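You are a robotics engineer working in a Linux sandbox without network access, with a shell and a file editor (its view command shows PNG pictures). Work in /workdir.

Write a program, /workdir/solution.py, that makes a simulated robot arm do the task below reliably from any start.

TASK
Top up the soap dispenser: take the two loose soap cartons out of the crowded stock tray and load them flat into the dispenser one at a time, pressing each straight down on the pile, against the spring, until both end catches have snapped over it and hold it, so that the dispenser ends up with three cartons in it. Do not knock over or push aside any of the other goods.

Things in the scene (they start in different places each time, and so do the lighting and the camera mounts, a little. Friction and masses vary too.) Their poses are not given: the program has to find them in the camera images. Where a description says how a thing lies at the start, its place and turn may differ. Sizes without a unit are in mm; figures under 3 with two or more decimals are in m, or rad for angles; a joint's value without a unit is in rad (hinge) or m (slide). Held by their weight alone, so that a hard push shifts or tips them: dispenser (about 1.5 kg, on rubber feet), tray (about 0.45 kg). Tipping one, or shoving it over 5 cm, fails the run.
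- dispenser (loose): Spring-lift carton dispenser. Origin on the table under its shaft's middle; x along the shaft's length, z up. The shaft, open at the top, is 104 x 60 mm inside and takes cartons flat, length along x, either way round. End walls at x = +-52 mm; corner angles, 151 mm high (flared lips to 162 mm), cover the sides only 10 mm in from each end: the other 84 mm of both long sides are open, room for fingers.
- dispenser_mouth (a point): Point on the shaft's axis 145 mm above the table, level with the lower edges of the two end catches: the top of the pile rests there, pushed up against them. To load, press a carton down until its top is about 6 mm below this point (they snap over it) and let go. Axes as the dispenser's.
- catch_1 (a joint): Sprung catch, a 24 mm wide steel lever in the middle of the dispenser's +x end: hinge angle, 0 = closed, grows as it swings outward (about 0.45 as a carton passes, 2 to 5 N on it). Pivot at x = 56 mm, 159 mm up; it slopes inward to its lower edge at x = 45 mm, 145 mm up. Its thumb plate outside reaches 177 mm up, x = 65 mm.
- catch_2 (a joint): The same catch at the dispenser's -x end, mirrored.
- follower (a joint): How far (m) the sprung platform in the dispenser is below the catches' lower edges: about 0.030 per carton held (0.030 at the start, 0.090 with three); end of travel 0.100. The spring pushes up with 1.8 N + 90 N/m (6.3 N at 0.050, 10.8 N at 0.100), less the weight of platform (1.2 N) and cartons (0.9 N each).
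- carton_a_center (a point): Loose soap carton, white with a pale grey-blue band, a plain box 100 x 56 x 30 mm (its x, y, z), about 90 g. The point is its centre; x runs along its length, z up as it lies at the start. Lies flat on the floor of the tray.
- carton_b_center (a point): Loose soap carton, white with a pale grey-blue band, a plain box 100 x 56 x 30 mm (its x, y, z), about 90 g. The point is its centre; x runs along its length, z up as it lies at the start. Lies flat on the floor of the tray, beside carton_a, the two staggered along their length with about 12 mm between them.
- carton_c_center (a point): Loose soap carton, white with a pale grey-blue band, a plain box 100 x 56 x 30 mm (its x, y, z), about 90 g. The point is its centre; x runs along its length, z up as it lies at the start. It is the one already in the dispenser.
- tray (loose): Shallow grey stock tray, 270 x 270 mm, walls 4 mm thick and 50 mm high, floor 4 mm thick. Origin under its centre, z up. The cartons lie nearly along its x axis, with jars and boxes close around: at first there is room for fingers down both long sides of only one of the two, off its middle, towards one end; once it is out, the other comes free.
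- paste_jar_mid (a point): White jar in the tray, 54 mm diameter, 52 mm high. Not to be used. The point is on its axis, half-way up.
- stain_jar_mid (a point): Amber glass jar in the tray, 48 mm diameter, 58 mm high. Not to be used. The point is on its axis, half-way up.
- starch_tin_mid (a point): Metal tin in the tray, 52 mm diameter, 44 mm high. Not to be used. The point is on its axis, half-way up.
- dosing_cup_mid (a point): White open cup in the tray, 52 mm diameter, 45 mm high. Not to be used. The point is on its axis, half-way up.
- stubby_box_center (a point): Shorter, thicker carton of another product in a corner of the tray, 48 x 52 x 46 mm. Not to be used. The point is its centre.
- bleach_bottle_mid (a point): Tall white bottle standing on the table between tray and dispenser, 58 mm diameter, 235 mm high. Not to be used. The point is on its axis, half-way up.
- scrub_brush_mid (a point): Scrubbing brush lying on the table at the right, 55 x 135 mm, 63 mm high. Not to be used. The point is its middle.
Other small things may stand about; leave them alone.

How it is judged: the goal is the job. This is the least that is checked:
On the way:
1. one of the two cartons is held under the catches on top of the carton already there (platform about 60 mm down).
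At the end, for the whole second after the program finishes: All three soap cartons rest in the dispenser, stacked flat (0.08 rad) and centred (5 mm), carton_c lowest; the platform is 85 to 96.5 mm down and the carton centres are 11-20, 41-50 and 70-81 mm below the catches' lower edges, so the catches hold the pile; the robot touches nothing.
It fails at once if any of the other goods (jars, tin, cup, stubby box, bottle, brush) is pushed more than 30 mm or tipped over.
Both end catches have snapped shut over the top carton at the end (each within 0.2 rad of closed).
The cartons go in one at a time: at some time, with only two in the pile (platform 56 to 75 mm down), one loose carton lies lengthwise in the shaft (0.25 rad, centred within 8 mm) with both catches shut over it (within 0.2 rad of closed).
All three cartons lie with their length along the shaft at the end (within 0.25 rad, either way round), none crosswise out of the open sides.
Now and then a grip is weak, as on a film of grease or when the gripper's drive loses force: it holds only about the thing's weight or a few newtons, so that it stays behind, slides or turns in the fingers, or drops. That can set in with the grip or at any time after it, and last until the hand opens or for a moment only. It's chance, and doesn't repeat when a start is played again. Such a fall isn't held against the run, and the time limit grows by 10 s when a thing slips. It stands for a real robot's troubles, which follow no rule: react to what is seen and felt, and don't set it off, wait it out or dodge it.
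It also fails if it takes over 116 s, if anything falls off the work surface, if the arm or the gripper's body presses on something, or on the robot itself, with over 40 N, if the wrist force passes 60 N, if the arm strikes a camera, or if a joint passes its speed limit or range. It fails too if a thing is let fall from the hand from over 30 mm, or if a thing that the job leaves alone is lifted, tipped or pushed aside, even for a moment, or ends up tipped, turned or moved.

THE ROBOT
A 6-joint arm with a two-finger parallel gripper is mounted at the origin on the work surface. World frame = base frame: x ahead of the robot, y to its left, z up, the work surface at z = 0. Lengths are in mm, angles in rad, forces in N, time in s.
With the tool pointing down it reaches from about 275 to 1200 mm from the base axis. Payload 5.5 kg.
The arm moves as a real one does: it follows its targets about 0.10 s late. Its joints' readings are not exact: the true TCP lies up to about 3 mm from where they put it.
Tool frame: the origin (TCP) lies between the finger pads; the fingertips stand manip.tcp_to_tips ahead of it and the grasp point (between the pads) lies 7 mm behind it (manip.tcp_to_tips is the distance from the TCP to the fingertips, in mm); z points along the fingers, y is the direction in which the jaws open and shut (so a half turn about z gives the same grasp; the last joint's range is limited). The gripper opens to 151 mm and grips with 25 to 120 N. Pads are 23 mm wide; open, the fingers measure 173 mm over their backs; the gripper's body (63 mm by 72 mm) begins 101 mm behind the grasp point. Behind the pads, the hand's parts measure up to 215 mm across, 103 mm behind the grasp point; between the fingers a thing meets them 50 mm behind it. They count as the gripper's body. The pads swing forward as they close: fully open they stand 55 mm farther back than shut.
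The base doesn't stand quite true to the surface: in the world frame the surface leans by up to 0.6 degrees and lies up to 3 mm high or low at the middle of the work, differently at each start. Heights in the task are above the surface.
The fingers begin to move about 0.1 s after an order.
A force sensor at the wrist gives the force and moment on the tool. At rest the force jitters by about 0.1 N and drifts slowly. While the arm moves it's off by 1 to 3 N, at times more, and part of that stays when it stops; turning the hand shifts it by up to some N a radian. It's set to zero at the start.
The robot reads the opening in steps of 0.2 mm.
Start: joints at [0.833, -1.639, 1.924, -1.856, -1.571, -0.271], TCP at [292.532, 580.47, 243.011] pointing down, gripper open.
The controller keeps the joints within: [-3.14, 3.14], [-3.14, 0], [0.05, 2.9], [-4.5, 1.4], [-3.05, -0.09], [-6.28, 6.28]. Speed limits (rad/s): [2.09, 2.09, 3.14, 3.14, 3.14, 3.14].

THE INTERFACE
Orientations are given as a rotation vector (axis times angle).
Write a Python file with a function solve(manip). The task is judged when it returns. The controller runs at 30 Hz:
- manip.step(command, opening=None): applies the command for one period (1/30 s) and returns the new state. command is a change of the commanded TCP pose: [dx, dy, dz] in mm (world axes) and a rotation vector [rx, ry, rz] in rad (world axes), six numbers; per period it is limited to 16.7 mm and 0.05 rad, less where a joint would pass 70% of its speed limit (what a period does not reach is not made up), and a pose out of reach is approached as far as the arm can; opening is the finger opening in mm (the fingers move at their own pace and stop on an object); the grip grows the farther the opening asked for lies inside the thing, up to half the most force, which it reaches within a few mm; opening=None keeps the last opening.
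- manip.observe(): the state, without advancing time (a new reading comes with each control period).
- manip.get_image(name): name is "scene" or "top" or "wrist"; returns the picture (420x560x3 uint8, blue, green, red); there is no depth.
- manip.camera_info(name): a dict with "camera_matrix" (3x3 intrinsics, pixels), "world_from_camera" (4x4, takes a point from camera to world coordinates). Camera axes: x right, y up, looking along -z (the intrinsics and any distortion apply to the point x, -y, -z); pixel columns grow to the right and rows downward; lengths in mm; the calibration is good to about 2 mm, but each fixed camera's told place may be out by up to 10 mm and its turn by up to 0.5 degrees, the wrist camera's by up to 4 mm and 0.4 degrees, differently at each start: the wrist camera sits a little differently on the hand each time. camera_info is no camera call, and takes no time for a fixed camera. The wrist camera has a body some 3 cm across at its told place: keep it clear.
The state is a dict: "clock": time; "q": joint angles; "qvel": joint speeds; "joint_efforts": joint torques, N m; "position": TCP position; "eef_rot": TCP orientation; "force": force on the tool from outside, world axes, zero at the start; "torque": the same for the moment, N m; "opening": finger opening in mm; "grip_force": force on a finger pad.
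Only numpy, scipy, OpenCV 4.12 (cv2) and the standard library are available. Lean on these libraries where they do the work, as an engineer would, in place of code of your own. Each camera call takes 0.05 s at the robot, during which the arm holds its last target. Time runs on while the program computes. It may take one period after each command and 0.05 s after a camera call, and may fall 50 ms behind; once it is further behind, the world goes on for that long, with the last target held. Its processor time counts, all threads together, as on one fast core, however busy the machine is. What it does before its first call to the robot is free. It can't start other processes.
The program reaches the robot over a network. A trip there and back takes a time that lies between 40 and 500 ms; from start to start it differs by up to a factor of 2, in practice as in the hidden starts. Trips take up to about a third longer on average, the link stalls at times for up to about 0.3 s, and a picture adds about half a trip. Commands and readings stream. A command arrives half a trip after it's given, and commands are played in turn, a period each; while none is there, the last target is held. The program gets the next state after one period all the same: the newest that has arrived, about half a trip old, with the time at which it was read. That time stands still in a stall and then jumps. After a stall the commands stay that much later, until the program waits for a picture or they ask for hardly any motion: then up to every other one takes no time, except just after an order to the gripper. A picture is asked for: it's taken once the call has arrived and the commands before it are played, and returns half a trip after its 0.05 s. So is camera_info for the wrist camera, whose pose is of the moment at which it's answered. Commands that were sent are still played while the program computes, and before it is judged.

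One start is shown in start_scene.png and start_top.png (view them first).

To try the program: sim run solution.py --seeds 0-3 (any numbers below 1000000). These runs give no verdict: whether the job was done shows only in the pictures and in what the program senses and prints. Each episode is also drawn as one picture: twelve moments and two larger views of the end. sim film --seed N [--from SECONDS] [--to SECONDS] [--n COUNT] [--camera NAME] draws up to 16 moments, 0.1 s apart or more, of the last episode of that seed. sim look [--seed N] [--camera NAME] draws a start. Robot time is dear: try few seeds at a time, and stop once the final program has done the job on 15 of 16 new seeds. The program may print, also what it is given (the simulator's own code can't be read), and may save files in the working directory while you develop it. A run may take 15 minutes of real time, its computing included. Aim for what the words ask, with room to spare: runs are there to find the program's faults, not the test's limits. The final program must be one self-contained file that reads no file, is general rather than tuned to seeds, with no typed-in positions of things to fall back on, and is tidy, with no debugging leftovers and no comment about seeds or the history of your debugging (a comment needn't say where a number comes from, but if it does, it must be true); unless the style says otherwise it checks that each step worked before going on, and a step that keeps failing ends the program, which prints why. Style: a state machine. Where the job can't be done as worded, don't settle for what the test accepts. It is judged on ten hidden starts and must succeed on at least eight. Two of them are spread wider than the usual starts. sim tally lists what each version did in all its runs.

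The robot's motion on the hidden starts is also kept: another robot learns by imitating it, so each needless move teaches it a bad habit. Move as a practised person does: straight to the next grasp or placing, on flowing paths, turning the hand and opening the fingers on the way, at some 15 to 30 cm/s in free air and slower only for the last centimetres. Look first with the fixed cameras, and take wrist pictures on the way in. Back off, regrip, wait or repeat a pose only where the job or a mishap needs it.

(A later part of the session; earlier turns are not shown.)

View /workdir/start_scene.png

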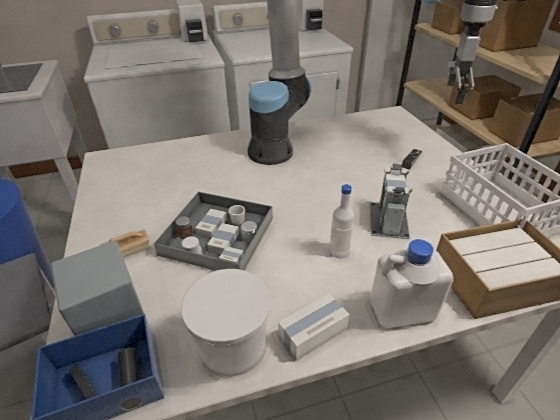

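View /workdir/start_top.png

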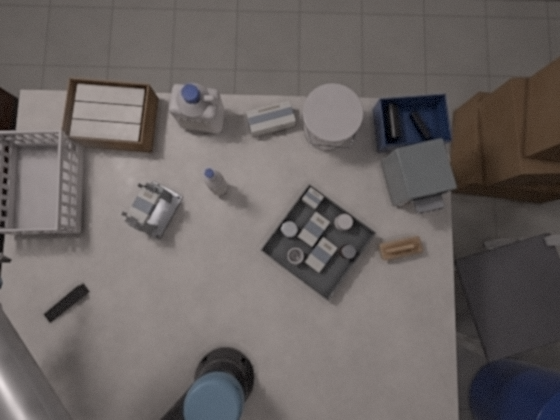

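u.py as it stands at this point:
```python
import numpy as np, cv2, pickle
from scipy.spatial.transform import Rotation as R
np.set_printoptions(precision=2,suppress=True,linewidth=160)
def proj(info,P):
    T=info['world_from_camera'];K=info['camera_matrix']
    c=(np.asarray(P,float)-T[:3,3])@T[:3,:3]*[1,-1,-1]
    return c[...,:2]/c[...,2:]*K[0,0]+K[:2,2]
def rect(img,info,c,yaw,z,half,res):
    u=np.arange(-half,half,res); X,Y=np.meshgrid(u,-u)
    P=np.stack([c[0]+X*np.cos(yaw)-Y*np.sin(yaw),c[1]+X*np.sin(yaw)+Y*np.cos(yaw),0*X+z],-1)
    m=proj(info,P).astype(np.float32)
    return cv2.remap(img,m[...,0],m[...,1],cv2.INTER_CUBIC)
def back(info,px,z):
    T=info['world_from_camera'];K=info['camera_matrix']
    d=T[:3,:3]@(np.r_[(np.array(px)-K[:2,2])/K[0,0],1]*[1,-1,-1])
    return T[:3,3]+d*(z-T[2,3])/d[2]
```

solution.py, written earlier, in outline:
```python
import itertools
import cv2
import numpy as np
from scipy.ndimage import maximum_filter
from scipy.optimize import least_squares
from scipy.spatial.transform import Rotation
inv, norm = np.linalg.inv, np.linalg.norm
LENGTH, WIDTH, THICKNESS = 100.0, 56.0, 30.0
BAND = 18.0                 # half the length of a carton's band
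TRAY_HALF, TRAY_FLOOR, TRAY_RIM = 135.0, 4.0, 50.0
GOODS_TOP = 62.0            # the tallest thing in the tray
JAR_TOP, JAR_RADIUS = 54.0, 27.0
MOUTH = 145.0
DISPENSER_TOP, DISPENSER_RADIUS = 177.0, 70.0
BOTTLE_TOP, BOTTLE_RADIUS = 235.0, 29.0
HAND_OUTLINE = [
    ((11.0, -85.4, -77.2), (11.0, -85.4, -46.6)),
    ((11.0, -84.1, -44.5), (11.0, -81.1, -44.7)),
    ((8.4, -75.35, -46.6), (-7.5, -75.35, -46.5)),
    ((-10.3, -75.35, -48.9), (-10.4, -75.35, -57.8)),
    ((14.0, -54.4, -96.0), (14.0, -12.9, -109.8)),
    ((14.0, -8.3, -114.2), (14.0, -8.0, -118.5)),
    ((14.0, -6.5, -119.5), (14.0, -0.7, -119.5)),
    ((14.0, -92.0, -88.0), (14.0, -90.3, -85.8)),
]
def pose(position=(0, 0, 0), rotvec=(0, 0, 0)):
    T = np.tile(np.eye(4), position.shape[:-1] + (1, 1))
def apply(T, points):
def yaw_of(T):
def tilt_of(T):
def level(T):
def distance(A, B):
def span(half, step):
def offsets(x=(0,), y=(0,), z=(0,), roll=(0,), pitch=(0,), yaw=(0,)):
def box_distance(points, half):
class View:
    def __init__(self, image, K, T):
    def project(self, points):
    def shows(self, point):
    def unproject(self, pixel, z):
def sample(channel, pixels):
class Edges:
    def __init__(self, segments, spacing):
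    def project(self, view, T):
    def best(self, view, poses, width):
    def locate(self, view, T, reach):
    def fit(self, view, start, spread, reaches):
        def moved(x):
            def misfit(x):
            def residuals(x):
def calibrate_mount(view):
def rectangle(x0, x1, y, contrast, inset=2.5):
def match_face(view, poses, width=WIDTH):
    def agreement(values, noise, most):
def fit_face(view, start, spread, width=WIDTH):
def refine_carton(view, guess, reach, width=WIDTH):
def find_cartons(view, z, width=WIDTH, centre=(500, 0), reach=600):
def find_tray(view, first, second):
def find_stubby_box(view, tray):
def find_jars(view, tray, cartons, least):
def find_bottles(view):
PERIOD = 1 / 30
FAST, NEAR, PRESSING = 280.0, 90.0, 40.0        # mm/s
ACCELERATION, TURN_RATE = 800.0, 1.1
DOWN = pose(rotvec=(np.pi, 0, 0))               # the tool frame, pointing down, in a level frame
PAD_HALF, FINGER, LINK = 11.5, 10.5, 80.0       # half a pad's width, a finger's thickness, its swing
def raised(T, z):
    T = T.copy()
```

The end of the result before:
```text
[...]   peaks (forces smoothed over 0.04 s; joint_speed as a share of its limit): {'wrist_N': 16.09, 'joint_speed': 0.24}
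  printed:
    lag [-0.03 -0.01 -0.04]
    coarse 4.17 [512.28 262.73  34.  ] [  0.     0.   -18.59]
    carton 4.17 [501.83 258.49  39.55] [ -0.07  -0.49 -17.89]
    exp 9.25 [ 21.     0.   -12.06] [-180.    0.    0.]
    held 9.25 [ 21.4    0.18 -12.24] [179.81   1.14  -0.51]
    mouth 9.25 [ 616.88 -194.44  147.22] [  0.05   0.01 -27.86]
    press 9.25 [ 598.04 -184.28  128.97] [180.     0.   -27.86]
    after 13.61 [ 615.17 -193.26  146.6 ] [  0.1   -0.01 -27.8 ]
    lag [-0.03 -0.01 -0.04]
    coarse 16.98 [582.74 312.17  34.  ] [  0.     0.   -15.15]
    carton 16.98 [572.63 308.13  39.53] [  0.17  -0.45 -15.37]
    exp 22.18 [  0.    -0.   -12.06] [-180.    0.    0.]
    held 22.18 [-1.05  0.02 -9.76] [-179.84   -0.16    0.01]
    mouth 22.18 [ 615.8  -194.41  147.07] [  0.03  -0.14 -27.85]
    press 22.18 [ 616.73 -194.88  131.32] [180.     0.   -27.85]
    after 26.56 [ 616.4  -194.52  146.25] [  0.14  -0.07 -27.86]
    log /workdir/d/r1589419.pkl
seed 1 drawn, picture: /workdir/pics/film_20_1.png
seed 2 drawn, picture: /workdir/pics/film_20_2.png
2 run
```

```bash
cd /workdir; cat > v.py <<'E'
from u import *; import sys
ims=[]
for f in sys.argv[1:]:
    log,pics,info=pickle.load(open(f'd/r{f}.pkl','rb'))
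    for n,im,s in pics[2:]:
        im=im.copy(); cv2.putText(im,f"{f} {s['clock']:.1f}",(5,20),0,.6,(0,0,255),2); ims.append(im)
while len(ims)%3: ims.append(ims[0]*0)
cv2.imwrite('m.png',np.vstack([np.hstack(ims[i:i+3]) for i in range(0,len(ims),3)]))
E
cat > l.py <<'E'
from u import *; import sys
log,pics,info=pickle.load(open(f'd/r{sys.argv[1]}.pkl','rb'))
for c,o,s in log[::int(sys.argv[4])]:
    if float(sys.argv[2])<s['clock']<float(sys.argv[3]):
        r=R.from_rotvec(s['eef_rot']).inv(); print(f"{s['clock']:.2f} z{s['position'][2]:.1f} o{s['opening']:.1f} g{s['grip_force']:.0f}",(r.apply(s['force'])*[1,-1,-1]).round(1),r.apply(s['torque'])*[1,-1,-1])
E
python3 v.py 1588559 1589419; python3 l.py 1588559 7.5 12.9 4; echo; python3 l.py 1589419 10.3 12.8 2; echo; python3 l.py 1589419 23.4 25.7 2
```

View /workdir/m.png

```text
7.58 z29.5 o64.1 g0 [-4.6  0.  -0.6] [-0.02 -0.01 -0.02]
7.73 z24.6 o62.5 g0 [-4.3 -0.1  0.1] [ 0.01 -0.01  0.  ]
7.87 z25.0 o53.6 g61 [-6.7  3.2 13. ] [1.48 0.98 0.09]
7.99 z25.0 o53.6 g64 [-4.5  0.4  1.5] [-0.08 -0.02 -0.04]
8.13 z24.6 o55.9 g3 [-4.1 -0.1 -0.1] [-0.08 -0.01 -0.04]
8.27 z25.5 o55.9 g2 [-4.5 -0.2 -1.3] [-0.08  0.02 -0.01]
8.39 z34.4 o55.9 g2 [-4.3 -0.4 -0.8] [-0.03  0.04 -0.03]
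8.53 z54.4 o46.1 g0 [-4.9  0.4 -0.2] [-0.    0.02 -0.03]
8.66 z73.3 o46.1 g0 [-5.1  0.5 -0.7] [-0.01  0.02 -0.03]
8.79 z91.7 o46.1 g0 [-3.7 -0.3  0.9] [ 0.01  0.03 -0.03]
8.93 z100.0 o46.1 g0 [-4.9  0.3 -0.7] [-0.01  0.02 -0.02]
9.07 z107.7 o46.1 g0 [-4.3  0.1 -1.9] [ 0.03  0.04 -0.02]
9.19 z126.0 o46.1 g0 [-3.9 -0.5 -0.7] [-0.04  0.04 -0.01]
9.33 z160.9 o46.1 g0 [-5.  -0.8  0.2] [-0.05  0.07 -0.03]
9.47 z197.4 o46.1 g0 [-5.4  1.  -0.3] [-0.05  0.08 -0.01]
9.60 z232.6 o46.1 g0 [-5.1  1.   1.1] [-0.05  0.09 -0.01]
9.73 z265.2 o46.1 g0 [-3.5 -0.9  0.8] [-0.05  0.1  -0.02]
9.85 z290.3 o46.1 g0 [-4.1 -0.7  1.7] [-0.07  0.1  -0.01]
10.00 z316.2 o46.1 g0 [-2.6  0.4  0.5] [-0.04  0.07 -0.02]
10.12 z331.6 o46.1 g0 [-2.7 -0.5  1.6] [-0.03  0.05 -0.02]
10.27 z342.2 o46.1 g0 [-2.4 -1.4  2.7] [-0.01  0.02 -0.01]
10.39 z346.2 o46.1 g0 [-2.7 -0.   0.7] [-0.    0.03  0.  ]
10.53 z345.3 o46.1 g0 [-3.2 -0.6 -0.2] [ 0.   -0.01  0.  ]
10.67 z339.7 o46.1 g0 [-3.6  0.8  0.6] [ 0.02 -0.02  0.01]
10.80 z329.5 o46.1 g0 [-2.9  3.1  0. ] [ 0.02 -0.01  0.01]

10.34 z192.1 o53.1 g65 [-1.3 -2.2 -1.8] [-0.08 -0.02 -0.01]
10.41 z187.6 o53.1 g65 [-1.8 -2.2 -1.3] [ 0.01 -0.01 -0.02]
10.47 z184.7 o53.1 g65 [-1.9 -2.  -1.1] [ 0.02 -0.02 -0.02]
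10.54 z182.1 o53.1 g65 [-1.8 -1.6 -1. ] [ 0.    0.   -0.03]
10.61 z179.6 o53.1 g66 [-4.2 -1.9  3. ] [ 0.03  0.96 -0.01]
10.68 z177.0 o53.1 g66 [-3.3 -1.2  4. ] [ 0.05  0.46 -0.02]
10.74 z174.8 o53.1 g66 [-1.5 -1.4  7.9] [ 0.07 -0.35 -0.01]
10.81 z172.1 o53.1 g66 [-2.  -1.7  5.5] [ 0.14 -0.11 -0.  ]
10.88 z169.5 o53.1 g66 [-2.4 -1.8  5.9] [ 0.14 -0.07 -0.01]
10.94 z166.8 o53.1 g66 [-2.2 -1.9  5.6] [ 0.19 -0.04 -0.  ]
11.01 z164.2 o53.1 g66 [-2.  -1.5  6.3] [ 0.25 -0.01  0.01]
11.08 z161.1 o53.1 g66 [-2.6 -1.7  5.4] [ 0.24 -0.01 -0.  ]
11.14 z158.7 o53.1 g66 [-2.8 -1.3  5. ] [ 0.25 -0.    0.02]
11.22 z155.7 o53.1 g66 [-2.8 -1.1  6.1] [0.31 0.03 0.03]
11.28 z153.4 o53.1 g66 [-3.1 -0.8  6.2] [0.35 0.07 0.03]
11.34 z150.8 o53.1 g66 [-3.2 -1.3  5.7] [0.39 0.1  0.01]
11.41 z148.1 o53.1 g66 [-2.7 -1.1  6.7] [0.42 0.13 0.04]
11.47 z145.5 o53.1 g66 [-3.3 -1.   6.8] [0.49 0.16 0.05]
11.54 z142.8 o53.1 g66 [-2.4 -1.1  6.3] [0.51 0.07 0.04]
11.61 z140.2 o53.1 g66 [-1.  -0.5  5.4] [ 0.58 -0.69  0.06]
11.68 z137.6 o53.1 g66 [-1.2 -0.9  5.5] [ 0.62 -0.65  0.07]
11.74 z134.9 o53.1 g66 [-2.8 -0.1  6.3] [ 0.64 -0.02  0.07]
11.81 z132.2 o53.1 g66 [-2.5 -0.7  6.2] [0.63 0.03 0.09]
11.88 z130.2 o53.1 g66 [-2.4 -0.5  5.5] [ 0.63 -0.03  0.05]
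11.94 z129.6 o53.1 g66 [-2.6 -0.6  6.1] [ 0.65 -0.03  0.07]
12.01 z129.5 o53.1 g66 [-2.7 -0.5  6.3] [ 0.65 -0.01  0.07]
12.07 z129.5 o53.1 g66 [-2.7 -0.5  6. ] [0.67 0.02 0.07]
12.14 z129.5 o55.7 g5 [-2.6 -2.   1.8] [-0.08  0.32 -0.04]
12.21 z129.1 o66.2 g0 [-1.4 -1.8  0.1] [-0.    0.01 -0.03]
12.28 z129.0 o71.8 g0 [-1.6 -1.9  0.1] [ 0.01 -0.01 -0.03]
12.34 z129.0 o72.1 g0 [-1.6 -1.8  0. ] [ 0.03 -0.   -0.04]
12.41 z129.0 o72.1 g0 [-1.7 -1.8  0. ] [ 0.02 -0.01 -0.03]
12.47 z129.0 o72.1 g0 [-1.5 -2.  -0.3] [ 0.03 -0.02 -0.03]
12.54 z130.1 o72.1 g0 [-1.5 -2.  -1.3] [ 0.02 -0.01 -0.03]
12.61 z133.7 o72.1 g0 [-1.4 -2.6 -1.7] [ 0.01 -0.01 -0.01]
12.68 z140.8 o72.1 g0 [-1.9 -2.  -0.5] [ 0.02  0.01 -0.02]
12.74 z150.1 o72.1 g0 [-1.  -1.3  0.6] [ 0.03 -0.02 -0.02]

23.43 z186.1 o53.6 g63 [-1.6 -1.9 -0.8] [ 0.03 -0.01 -0.03]
23.48 z183.8 o53.6 g63 [-1.7 -1.4 -1. ] [ 0.02 -0.02 -0.02]
23.55 z181.2 o53.6 g63 [-1.3 -1.9 -1. ] [ 0.02 -0.02 -0.04]
23.62 z178.5 o53.6 g63 [-1.3 -1.6 -0.2] [ 0.04 -0.01 -0.01]
23.68 z175.9 o53.6 g63 [-1.4 -1.5 -0.6] [ 0.02 -0.02 -0.03]
23.75 z173.4 o53.6 g64 [-5.6 -1.  10. ] [ 0.03  1.46 -0.04]
23.82 z171.1 o53.6 g64 [-6.3 -2.1  8.3] [ 0.01  1.72 -0.01]
23.88 z168.3 o53.6 g64 [-3.6 -1.6  3.7] [ 0.01  0.69 -0.03]
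23.95 z165.8 o53.6 g64 [-2.1 -2.4  9.4] [ 0.04  0.27 -0.03]
24.02 z163.5 o53.6 g64 [ 1.6 -2.5  5.3] [-0.04 -0.99 -0.02]
24.08 z160.7 o53.6 g64 [-0.3 -1.9  5.8] [-0.01 -0.43 -0.02]
24.15 z158.0 o53.6 g64 [-0.5 -1.4  6.2] [ 0.05 -0.45 -0.02]
24.22 z155.4 o53.6 g64 [-0.5 -1.4  6.9] [ 0.1  -0.39 -0.01]
24.24 z154.4 o53.6 g64 [-0.5 -1.6  6.9] [ 0.11 -0.39 -0.02]
24.35 z150.1 o53.6 g64 [-1.1 -1.9  7.2] [ 0.19 -0.32 -0.02]
24.42 z147.4 o53.6 g64 [-1.  -1.6  7.1] [ 0.26 -0.27 -0.03]
24.48 z145.2 o53.6 g64 [-0.8 -1.2  8.1] [ 0.28 -0.3  -0.03]
24.55 z143.0 o53.6 g64 [-1.  -1.2  8.1] [ 0.33 -0.12 -0.04]
24.62 z140.1 o53.6 g64 [-0.9 -0.8  7.6] [ 0.36 -0.11 -0.04]
24.68 z137.8 o53.6 g64 [-1.2 -1.   7.6] [ 0.42 -0.12 -0.03]
24.75 z135.2 o53.6 g64 [-1.3 -0.8  7.5] [ 0.48 -0.15 -0.02]
24.82 z132.9 o53.6 g64 [-1.6 -1.1  4.8] [ 0.14 -0.35 -0.02]
24.88 z132.1 o53.6 g64 [-1.2 -0.9  6.7] [ 0.28 -0.17 -0.03]
24.95 z132.0 o53.6 g64 [-1.5 -0.9  7. ] [ 0.3  -0.02 -0.02]
25.02 z132.0 o53.6 g64 [-1.7 -1.1  6.8] [ 0.31  0.05 -0.01]
25.08 z131.9 o56.2 g1 [-0.5 -1.   3. ] [ 0.34 -0.25 -0.03]
25.15 z131.5 o66.5 g0 [-1.9 -1.6 -0.3] [ 0.01 -0.   -0.03]
25.22 z131.4 o71.8 g0 [-1.6 -1.7 -0. ] [ 0.02 -0.01 -0.02]
25.28 z131.3 o72.1 g0 [-1.6 -1.9  0.1] [ 0.   -0.01 -0.02]
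25.35 z131.3 o72.1 g0 [-1.7 -1.9 -0. ] [ 0.02 -0.   -0.01]
25.42 z131.4 o72.1 g0 [-1.6 -1.8 -0.4] [ 0.01 -0.01 -0.03]
25.48 z132.4 o72.1 g0 [-2.  -2.2 -0.9] [ 0.   -0.03 -0.02]
25.55 z136.1 o72.1 g0 [-1.8 -1.9 -1.4] [ 0.02 -0.   -0.02]
25.62 z143.1 o72.1 g0 [-2.2 -1.3 -1. ] [ 0.03 -0.02 -0.01]
25.68 z152.5 o72.1 g0 [-1.6 -1.5  1.1] [ 0.01 -0.02 -0.02]
```

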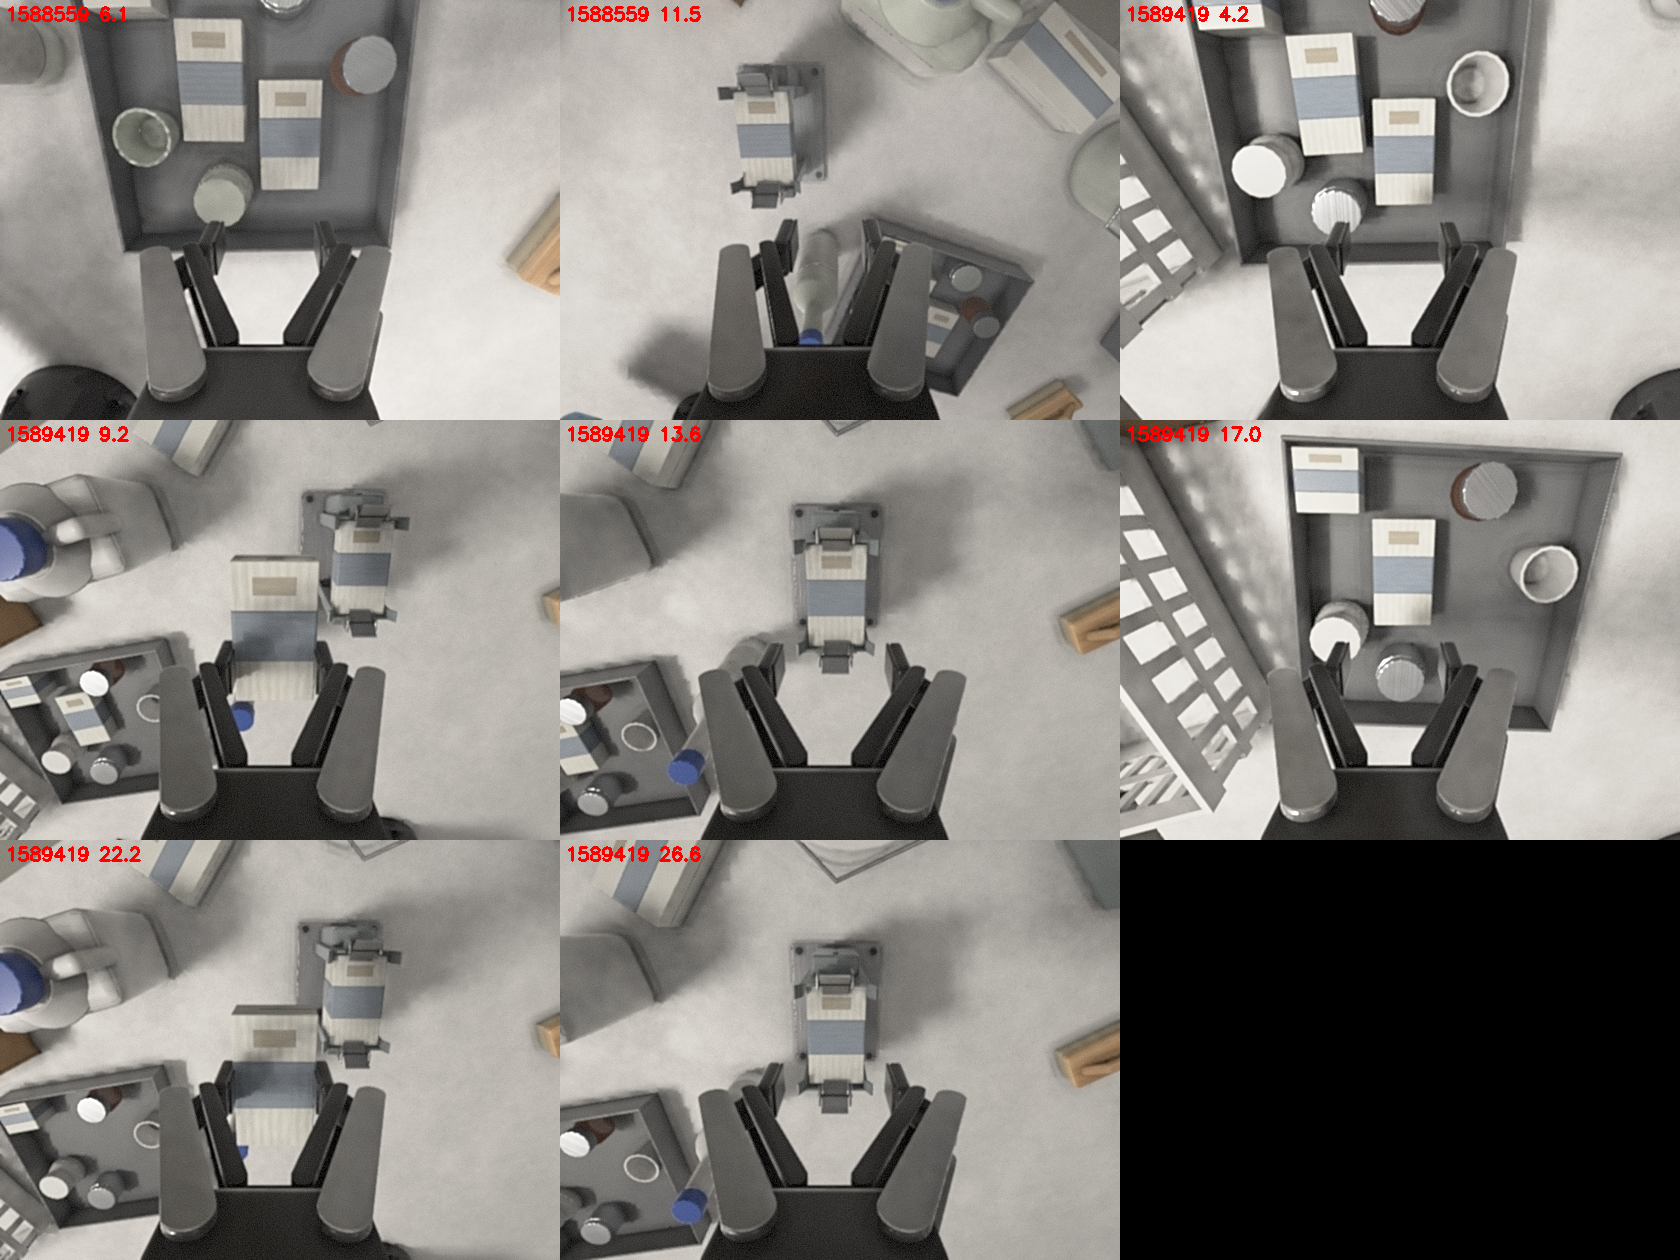

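```bash
cd /workdir; cat > t3.py <<'E'
from u import *; from solution import *
log,pics,info=pickle.load(open('d/r1589419.pkl','rb'))
tool=lambda s:pose(s['position'],s['eef_rot']); K=info['wrist']['camera_matrix']
M=calibrate_mount(View(pics[1][1],K,inv(tool(pics[1][2]))@info['wrist']['world_from_camera']));print(M)
show=lambda n,T:print(n,T[:3,3],Rotation.from_matrix(T[:3,:3]).as_euler('xyz',degrees=True))
out=[]
def draw(v,im,F):
    X,Y=np.meshgrid(np.arange(-85,85,.2),-np.arange(-50,50,.2)); o=cv2.remap(im,v.project(apply(F,np.stack([X,Y,0*X],-1))).astype(np.float32),None,cv2.INTER_CUBIC)
    for x0,x1,y in((-50,50,28),(-18,18,28),(28,40,14)): cv2.rectangle(o,(425+5*x0,250-5*y),(425+5*x1,250+5*y),(0,0,255))
    out.append(o)
m=pose((616.88,-194.44,147.2),(0,0,np.radians(-27.86)))
for k,g in((3,21),(6,0)):
    T=tool(pics[k][2]); v=View(pics[k][1],K,T@M)
    for sp in ([3,1,2,.01,.05,.01],[10,10,10,.1,.2,.1]):
        h=fit_face(v,T@pose((g,0,-12))@DOWN,sp); show('held',inv(T)@h)
    draw(v,pics[k][1],h); f=refine_carton(v,m,8); show('m',inv(m)@f); draw(v,pics[k][1],f)
for k in (4,7):
    T=tool(pics[k][2]); v=View(pics[k][1],K,T@M); f=refine_carton(v,m,8); show('m',inv(m)@f); show(' free',inv(m)@fit_face(v,f,[10,10,10,.1,.2,.1])); draw(v,pics[k][1],f)
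cv2.imwrite('m.png',np.vstack([np.hstack(out[i:i+2]) for i in (0,2,4)]))
E
python3 t3.py
```

View /workdir/m.png

```text
[[   0.      0.93    0.36  101.83]
 [   1.     -0.     -0.      3.75]
 [   0.      0.36   -0.93 -213.86]
 [   0.      0.      0.      1.  ]]
held [ 21.38   0.16 -12.11] [179.86   1.1   -0.48]
held [ 21.32   0.11 -11.97] [179.81   1.02  -0.45]
m [ 0.05  0.04 -0.03] [ 0.06 -0.02  0.01]
held [-1.06 -0.   -9.68] [-179.81   -0.15    0.03]
held [-1.22 -0.03 -9.33] [-179.34   -0.11    0.12]
m [-0.9  -0.41 -0.  ] [ 0.02 -0.15 -0.02]
m [-2.01  0.26 -0.57] [ 0.09 -0.03  0.05]
 free [-2.03  0.23 -0.69] [ 1.11 -0.24 -0.01]
m [-0.35 -0.27 -0.98] [ 0.12 -0.12 -0.02]
 free [-0.36 -0.31 -1.  ] [ 1.28 -0.14 -0.1 ]
```

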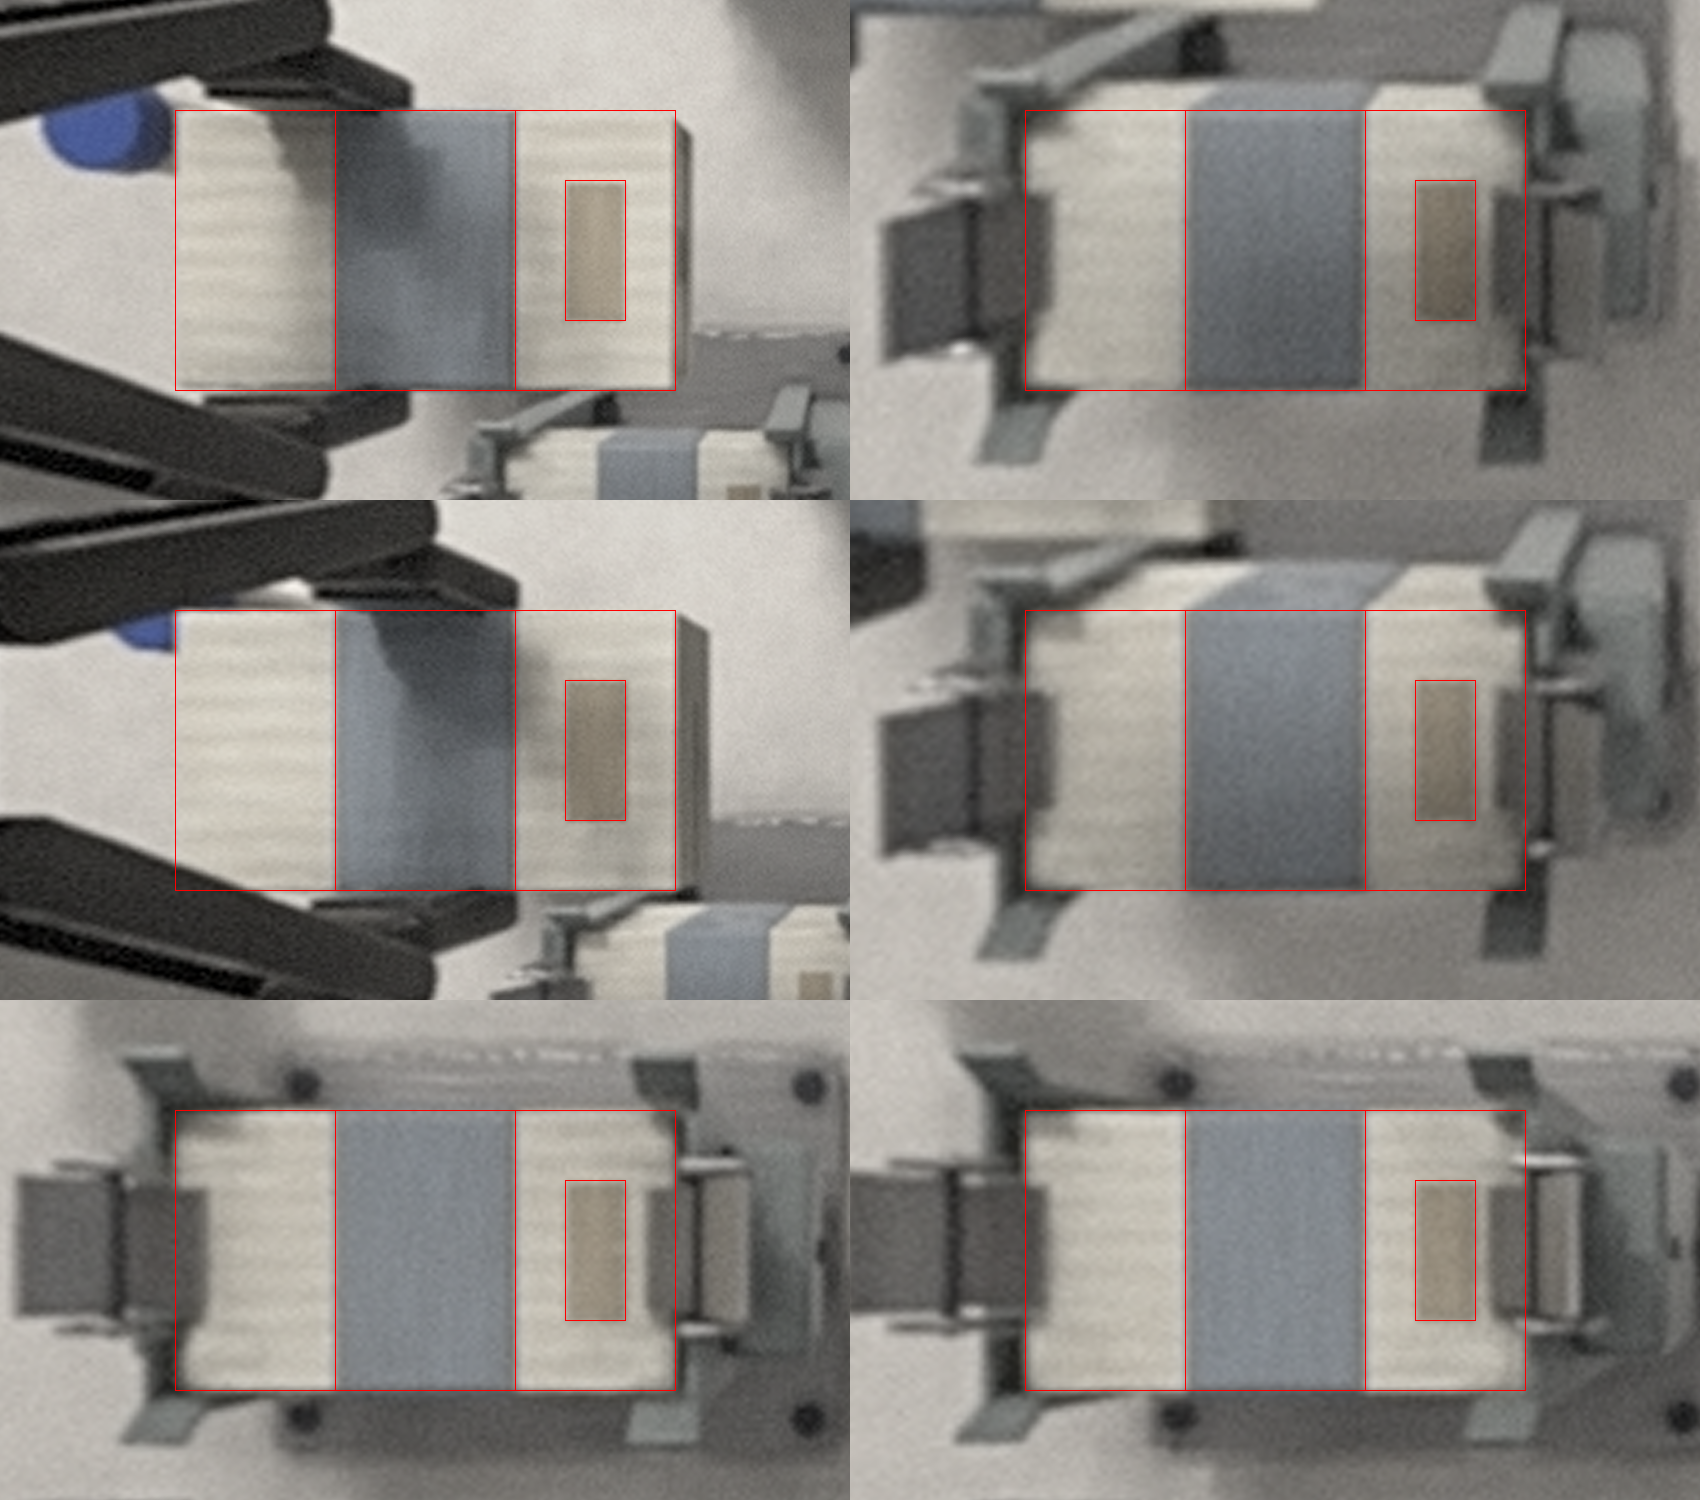

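```bash
cd /workdir; python3 l.py 1589419 5.4 10.5 4; echo; python3 l.py 1589419 18.3 19.8 3; sim film --seed 2 --from 9.3 --to 12.3 --n 12 --camera wrist
```

```text
5.47 z30.8 o64.1 g0 [-1.9 -1.7 -1.2] [-0.   -0.01 -0.03]
5.60 z27.5 o61.3 g0 [-1.8 -1.2 -0.2] [ 0.02 -0.01 -0.02]
5.74 z28.0 o53.6 g62 [-3.6 -2.1  9.7] [-0.41  0.72 -0.  ]
5.87 z28.0 o53.6 g62 [-3.3 -2.1  9.3] [-0.38  0.65 -0.02]
6.00 z28.2 o53.4 g63 [-1.7 -1.7 -1.6] [ 0.02  0.02 -0.03]
6.13 z35.4 o53.4 g63 [-1.9 -1.8 -2.4] [-0.01  0.01 -0.02]
6.27 z53.6 o53.4 g63 [-1.  -3.2 -0.8] [ 0.03 -0.01 -0.03]
6.40 z73.7 o53.4 g63 [-2.2 -2.2 -1.5] [ 0.03  0.   -0.03]
6.53 z92.0 o53.4 g63 [ 0.2 -1.5  0.3] [ 0.04 -0.01 -0.02]
6.67 z99.8 o53.4 g63 [-1.9 -1.9 -1.6] [ 0.03 -0.01 -0.02]
6.80 z105.6 o53.4 g63 [-0.7 -0.5 -2.6] [ 0.03 -0.01 -0.02]
6.93 z122.7 o53.4 g63 [-1.4 -1.1 -1.2] [ 0.04  0.03 -0.03]
7.07 z154.0 o53.4 g63 [-2.5 -0.4 -1. ] [ 0.08  0.05 -0.01]
7.20 z190.5 o53.4 g63 [-0.9 -1.2 -0.5] [ 0.07  0.04 -0.03]
7.33 z225.8 o53.4 g63 [-3.1 -0.9 -1. ] [0.1  0.05 0.01]
7.47 z258.7 o53.4 g63 [-1.1 -1.4 -0.1] [ 0.1   0.07 -0.03]
7.60 z287.5 o53.4 g63 [-1.  -1.5  1. ] [ 0.09  0.07 -0.02]
7.73 z311.0 o53.4 g63 [-2.6 -1.9 -1.4] [ 0.08  0.05 -0.02]
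7.87 z328.3 o53.4 g63 [-3.8 -2.6 -0.1] [ 0.03  0.03 -0.02]
8.00 z339.4 o53.4 g63 [-2.2 -1.4  1.4] [ 0.05 -0.   -0.02]
8.13 z345.3 o53.4 g63 [-1.7 -1.4  0.6] [ 0.02  0.02 -0.03]
8.27 z346.2 o53.4 g63 [-2.3 -1.6 -1. ] [ 0.02 -0.02 -0.03]
8.40 z342.9 o53.4 g63 [-0.8 -1.2 -0.5] [ 0.03 -0.01 -0.03]
8.53 z335.5 o53.4 g63 [-0.1 -0.3 -0. ] [ 0.01 -0.01 -0.02]
8.67 z323.7 o53.4 g63 [-0.9 -1.  -0.8] [-0.06 -0.08 -0.02]
8.80 z308.4 o53.4 g63 [-0.2 -3.  -0.1] [-0.18 -0.24 -0.02]
9.34 z289.9 o53.1 g65 [-1.7 -1.8 -0.7] [ 0.01 -0.   -0.02]
9.47 z289.9 o53.1 g65 [-1.7 -1.8 -0.7] [ 0.02 -0.   -0.03]
9.61 z288.8 o53.1 g65 [-1.6 -1.2 -0.1] [ 0.21  0.02 -0.01]
9.74 z281.7 o53.1 g65 [-0.9 -0.4 -0.8] [ 0.28  0.05 -0.01]
9.88 z268.4 o53.1 g65 [-2.7 -0.4  0.1] [ 0.21  0.01 -0.02]
10.01 z247.6 o53.1 g65 [-3.2 -2.1  1.6] [-0.08 -0.02 -0.03]
10.14 z222.1 o53.1 g65 [-1.3 -3.1 -1.1] [-0.22 -0.06 -0.04]
10.28 z199.4 o53.1 g65 [-1.  -3.4 -2.1] [-0.14 -0.02 -0.01]
10.41 z187.6 o53.1 g65 [-1.8 -2.2 -1.3] [ 0.01 -0.01 -0.02]

18.35 z29.5 o64.1 g0 [-1.  -1.6 -1. ] [ 0.01 -0.01 -0.02]
18.45 z27.5 o61.3 g0 [-1.6 -1.1 -0.4] [ 0.02 -0.01 -0.03]
18.55 z28.0 o53.6 g63 [-3.2 -1.7  8.1] [-0.35  0.52 -0.03]
18.65 z28.0 o53.6 g63 [-3.1 -1.6  7.8] [-0.27  0.58 -0.05]
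18.75 z28.0 o53.6 g63 [-3.  -1.8  7.6] [-0.26  0.55 -0.04]
18.85 z28.2 o53.6 g63 [-1.4 -1.2 -1.9] [ 0.02 -0.02 -0.01]
18.95 z32.2 o53.6 g63 [-1.6 -0.8 -2.9] [ 0.01 -0.02 -0.02]
19.05 z43.7 o53.6 g63 [-2.7 -1.5 -2.2] [ 0.02 -0.03 -0.02]
19.15 z58.5 o53.6 g63 [-1.1 -1.7 -0.7] [ 0.02 -0.01 -0.02]
19.25 z73.6 o53.6 g63 [-1.7 -2.4 -0.7] [ 0.02 -0.02 -0.02]
19.35 z88.0 o53.6 g63 [-2.2 -1.8 -0.1] [ 0.03  0.   -0.03]
19.46 z97.9 o53.6 g63 [-1.6 -1.3 -0.1] [ 0.02 -0.02 -0.03]
19.55 z100.8 o53.6 g63 [-1.6 -1.3 -1.9] [-0.    0.02 -0.01]
19.65 z105.6 o53.6 g63 [-1.  -1.6 -2.8] [ 0.05 -0.   -0.01]
19.75 z116.9 o53.6 g63 [-2.7 -1.2 -2.3] [ 0.04  0.02 -0.03]
picture: /workdir/pics/part_0_2.png
```

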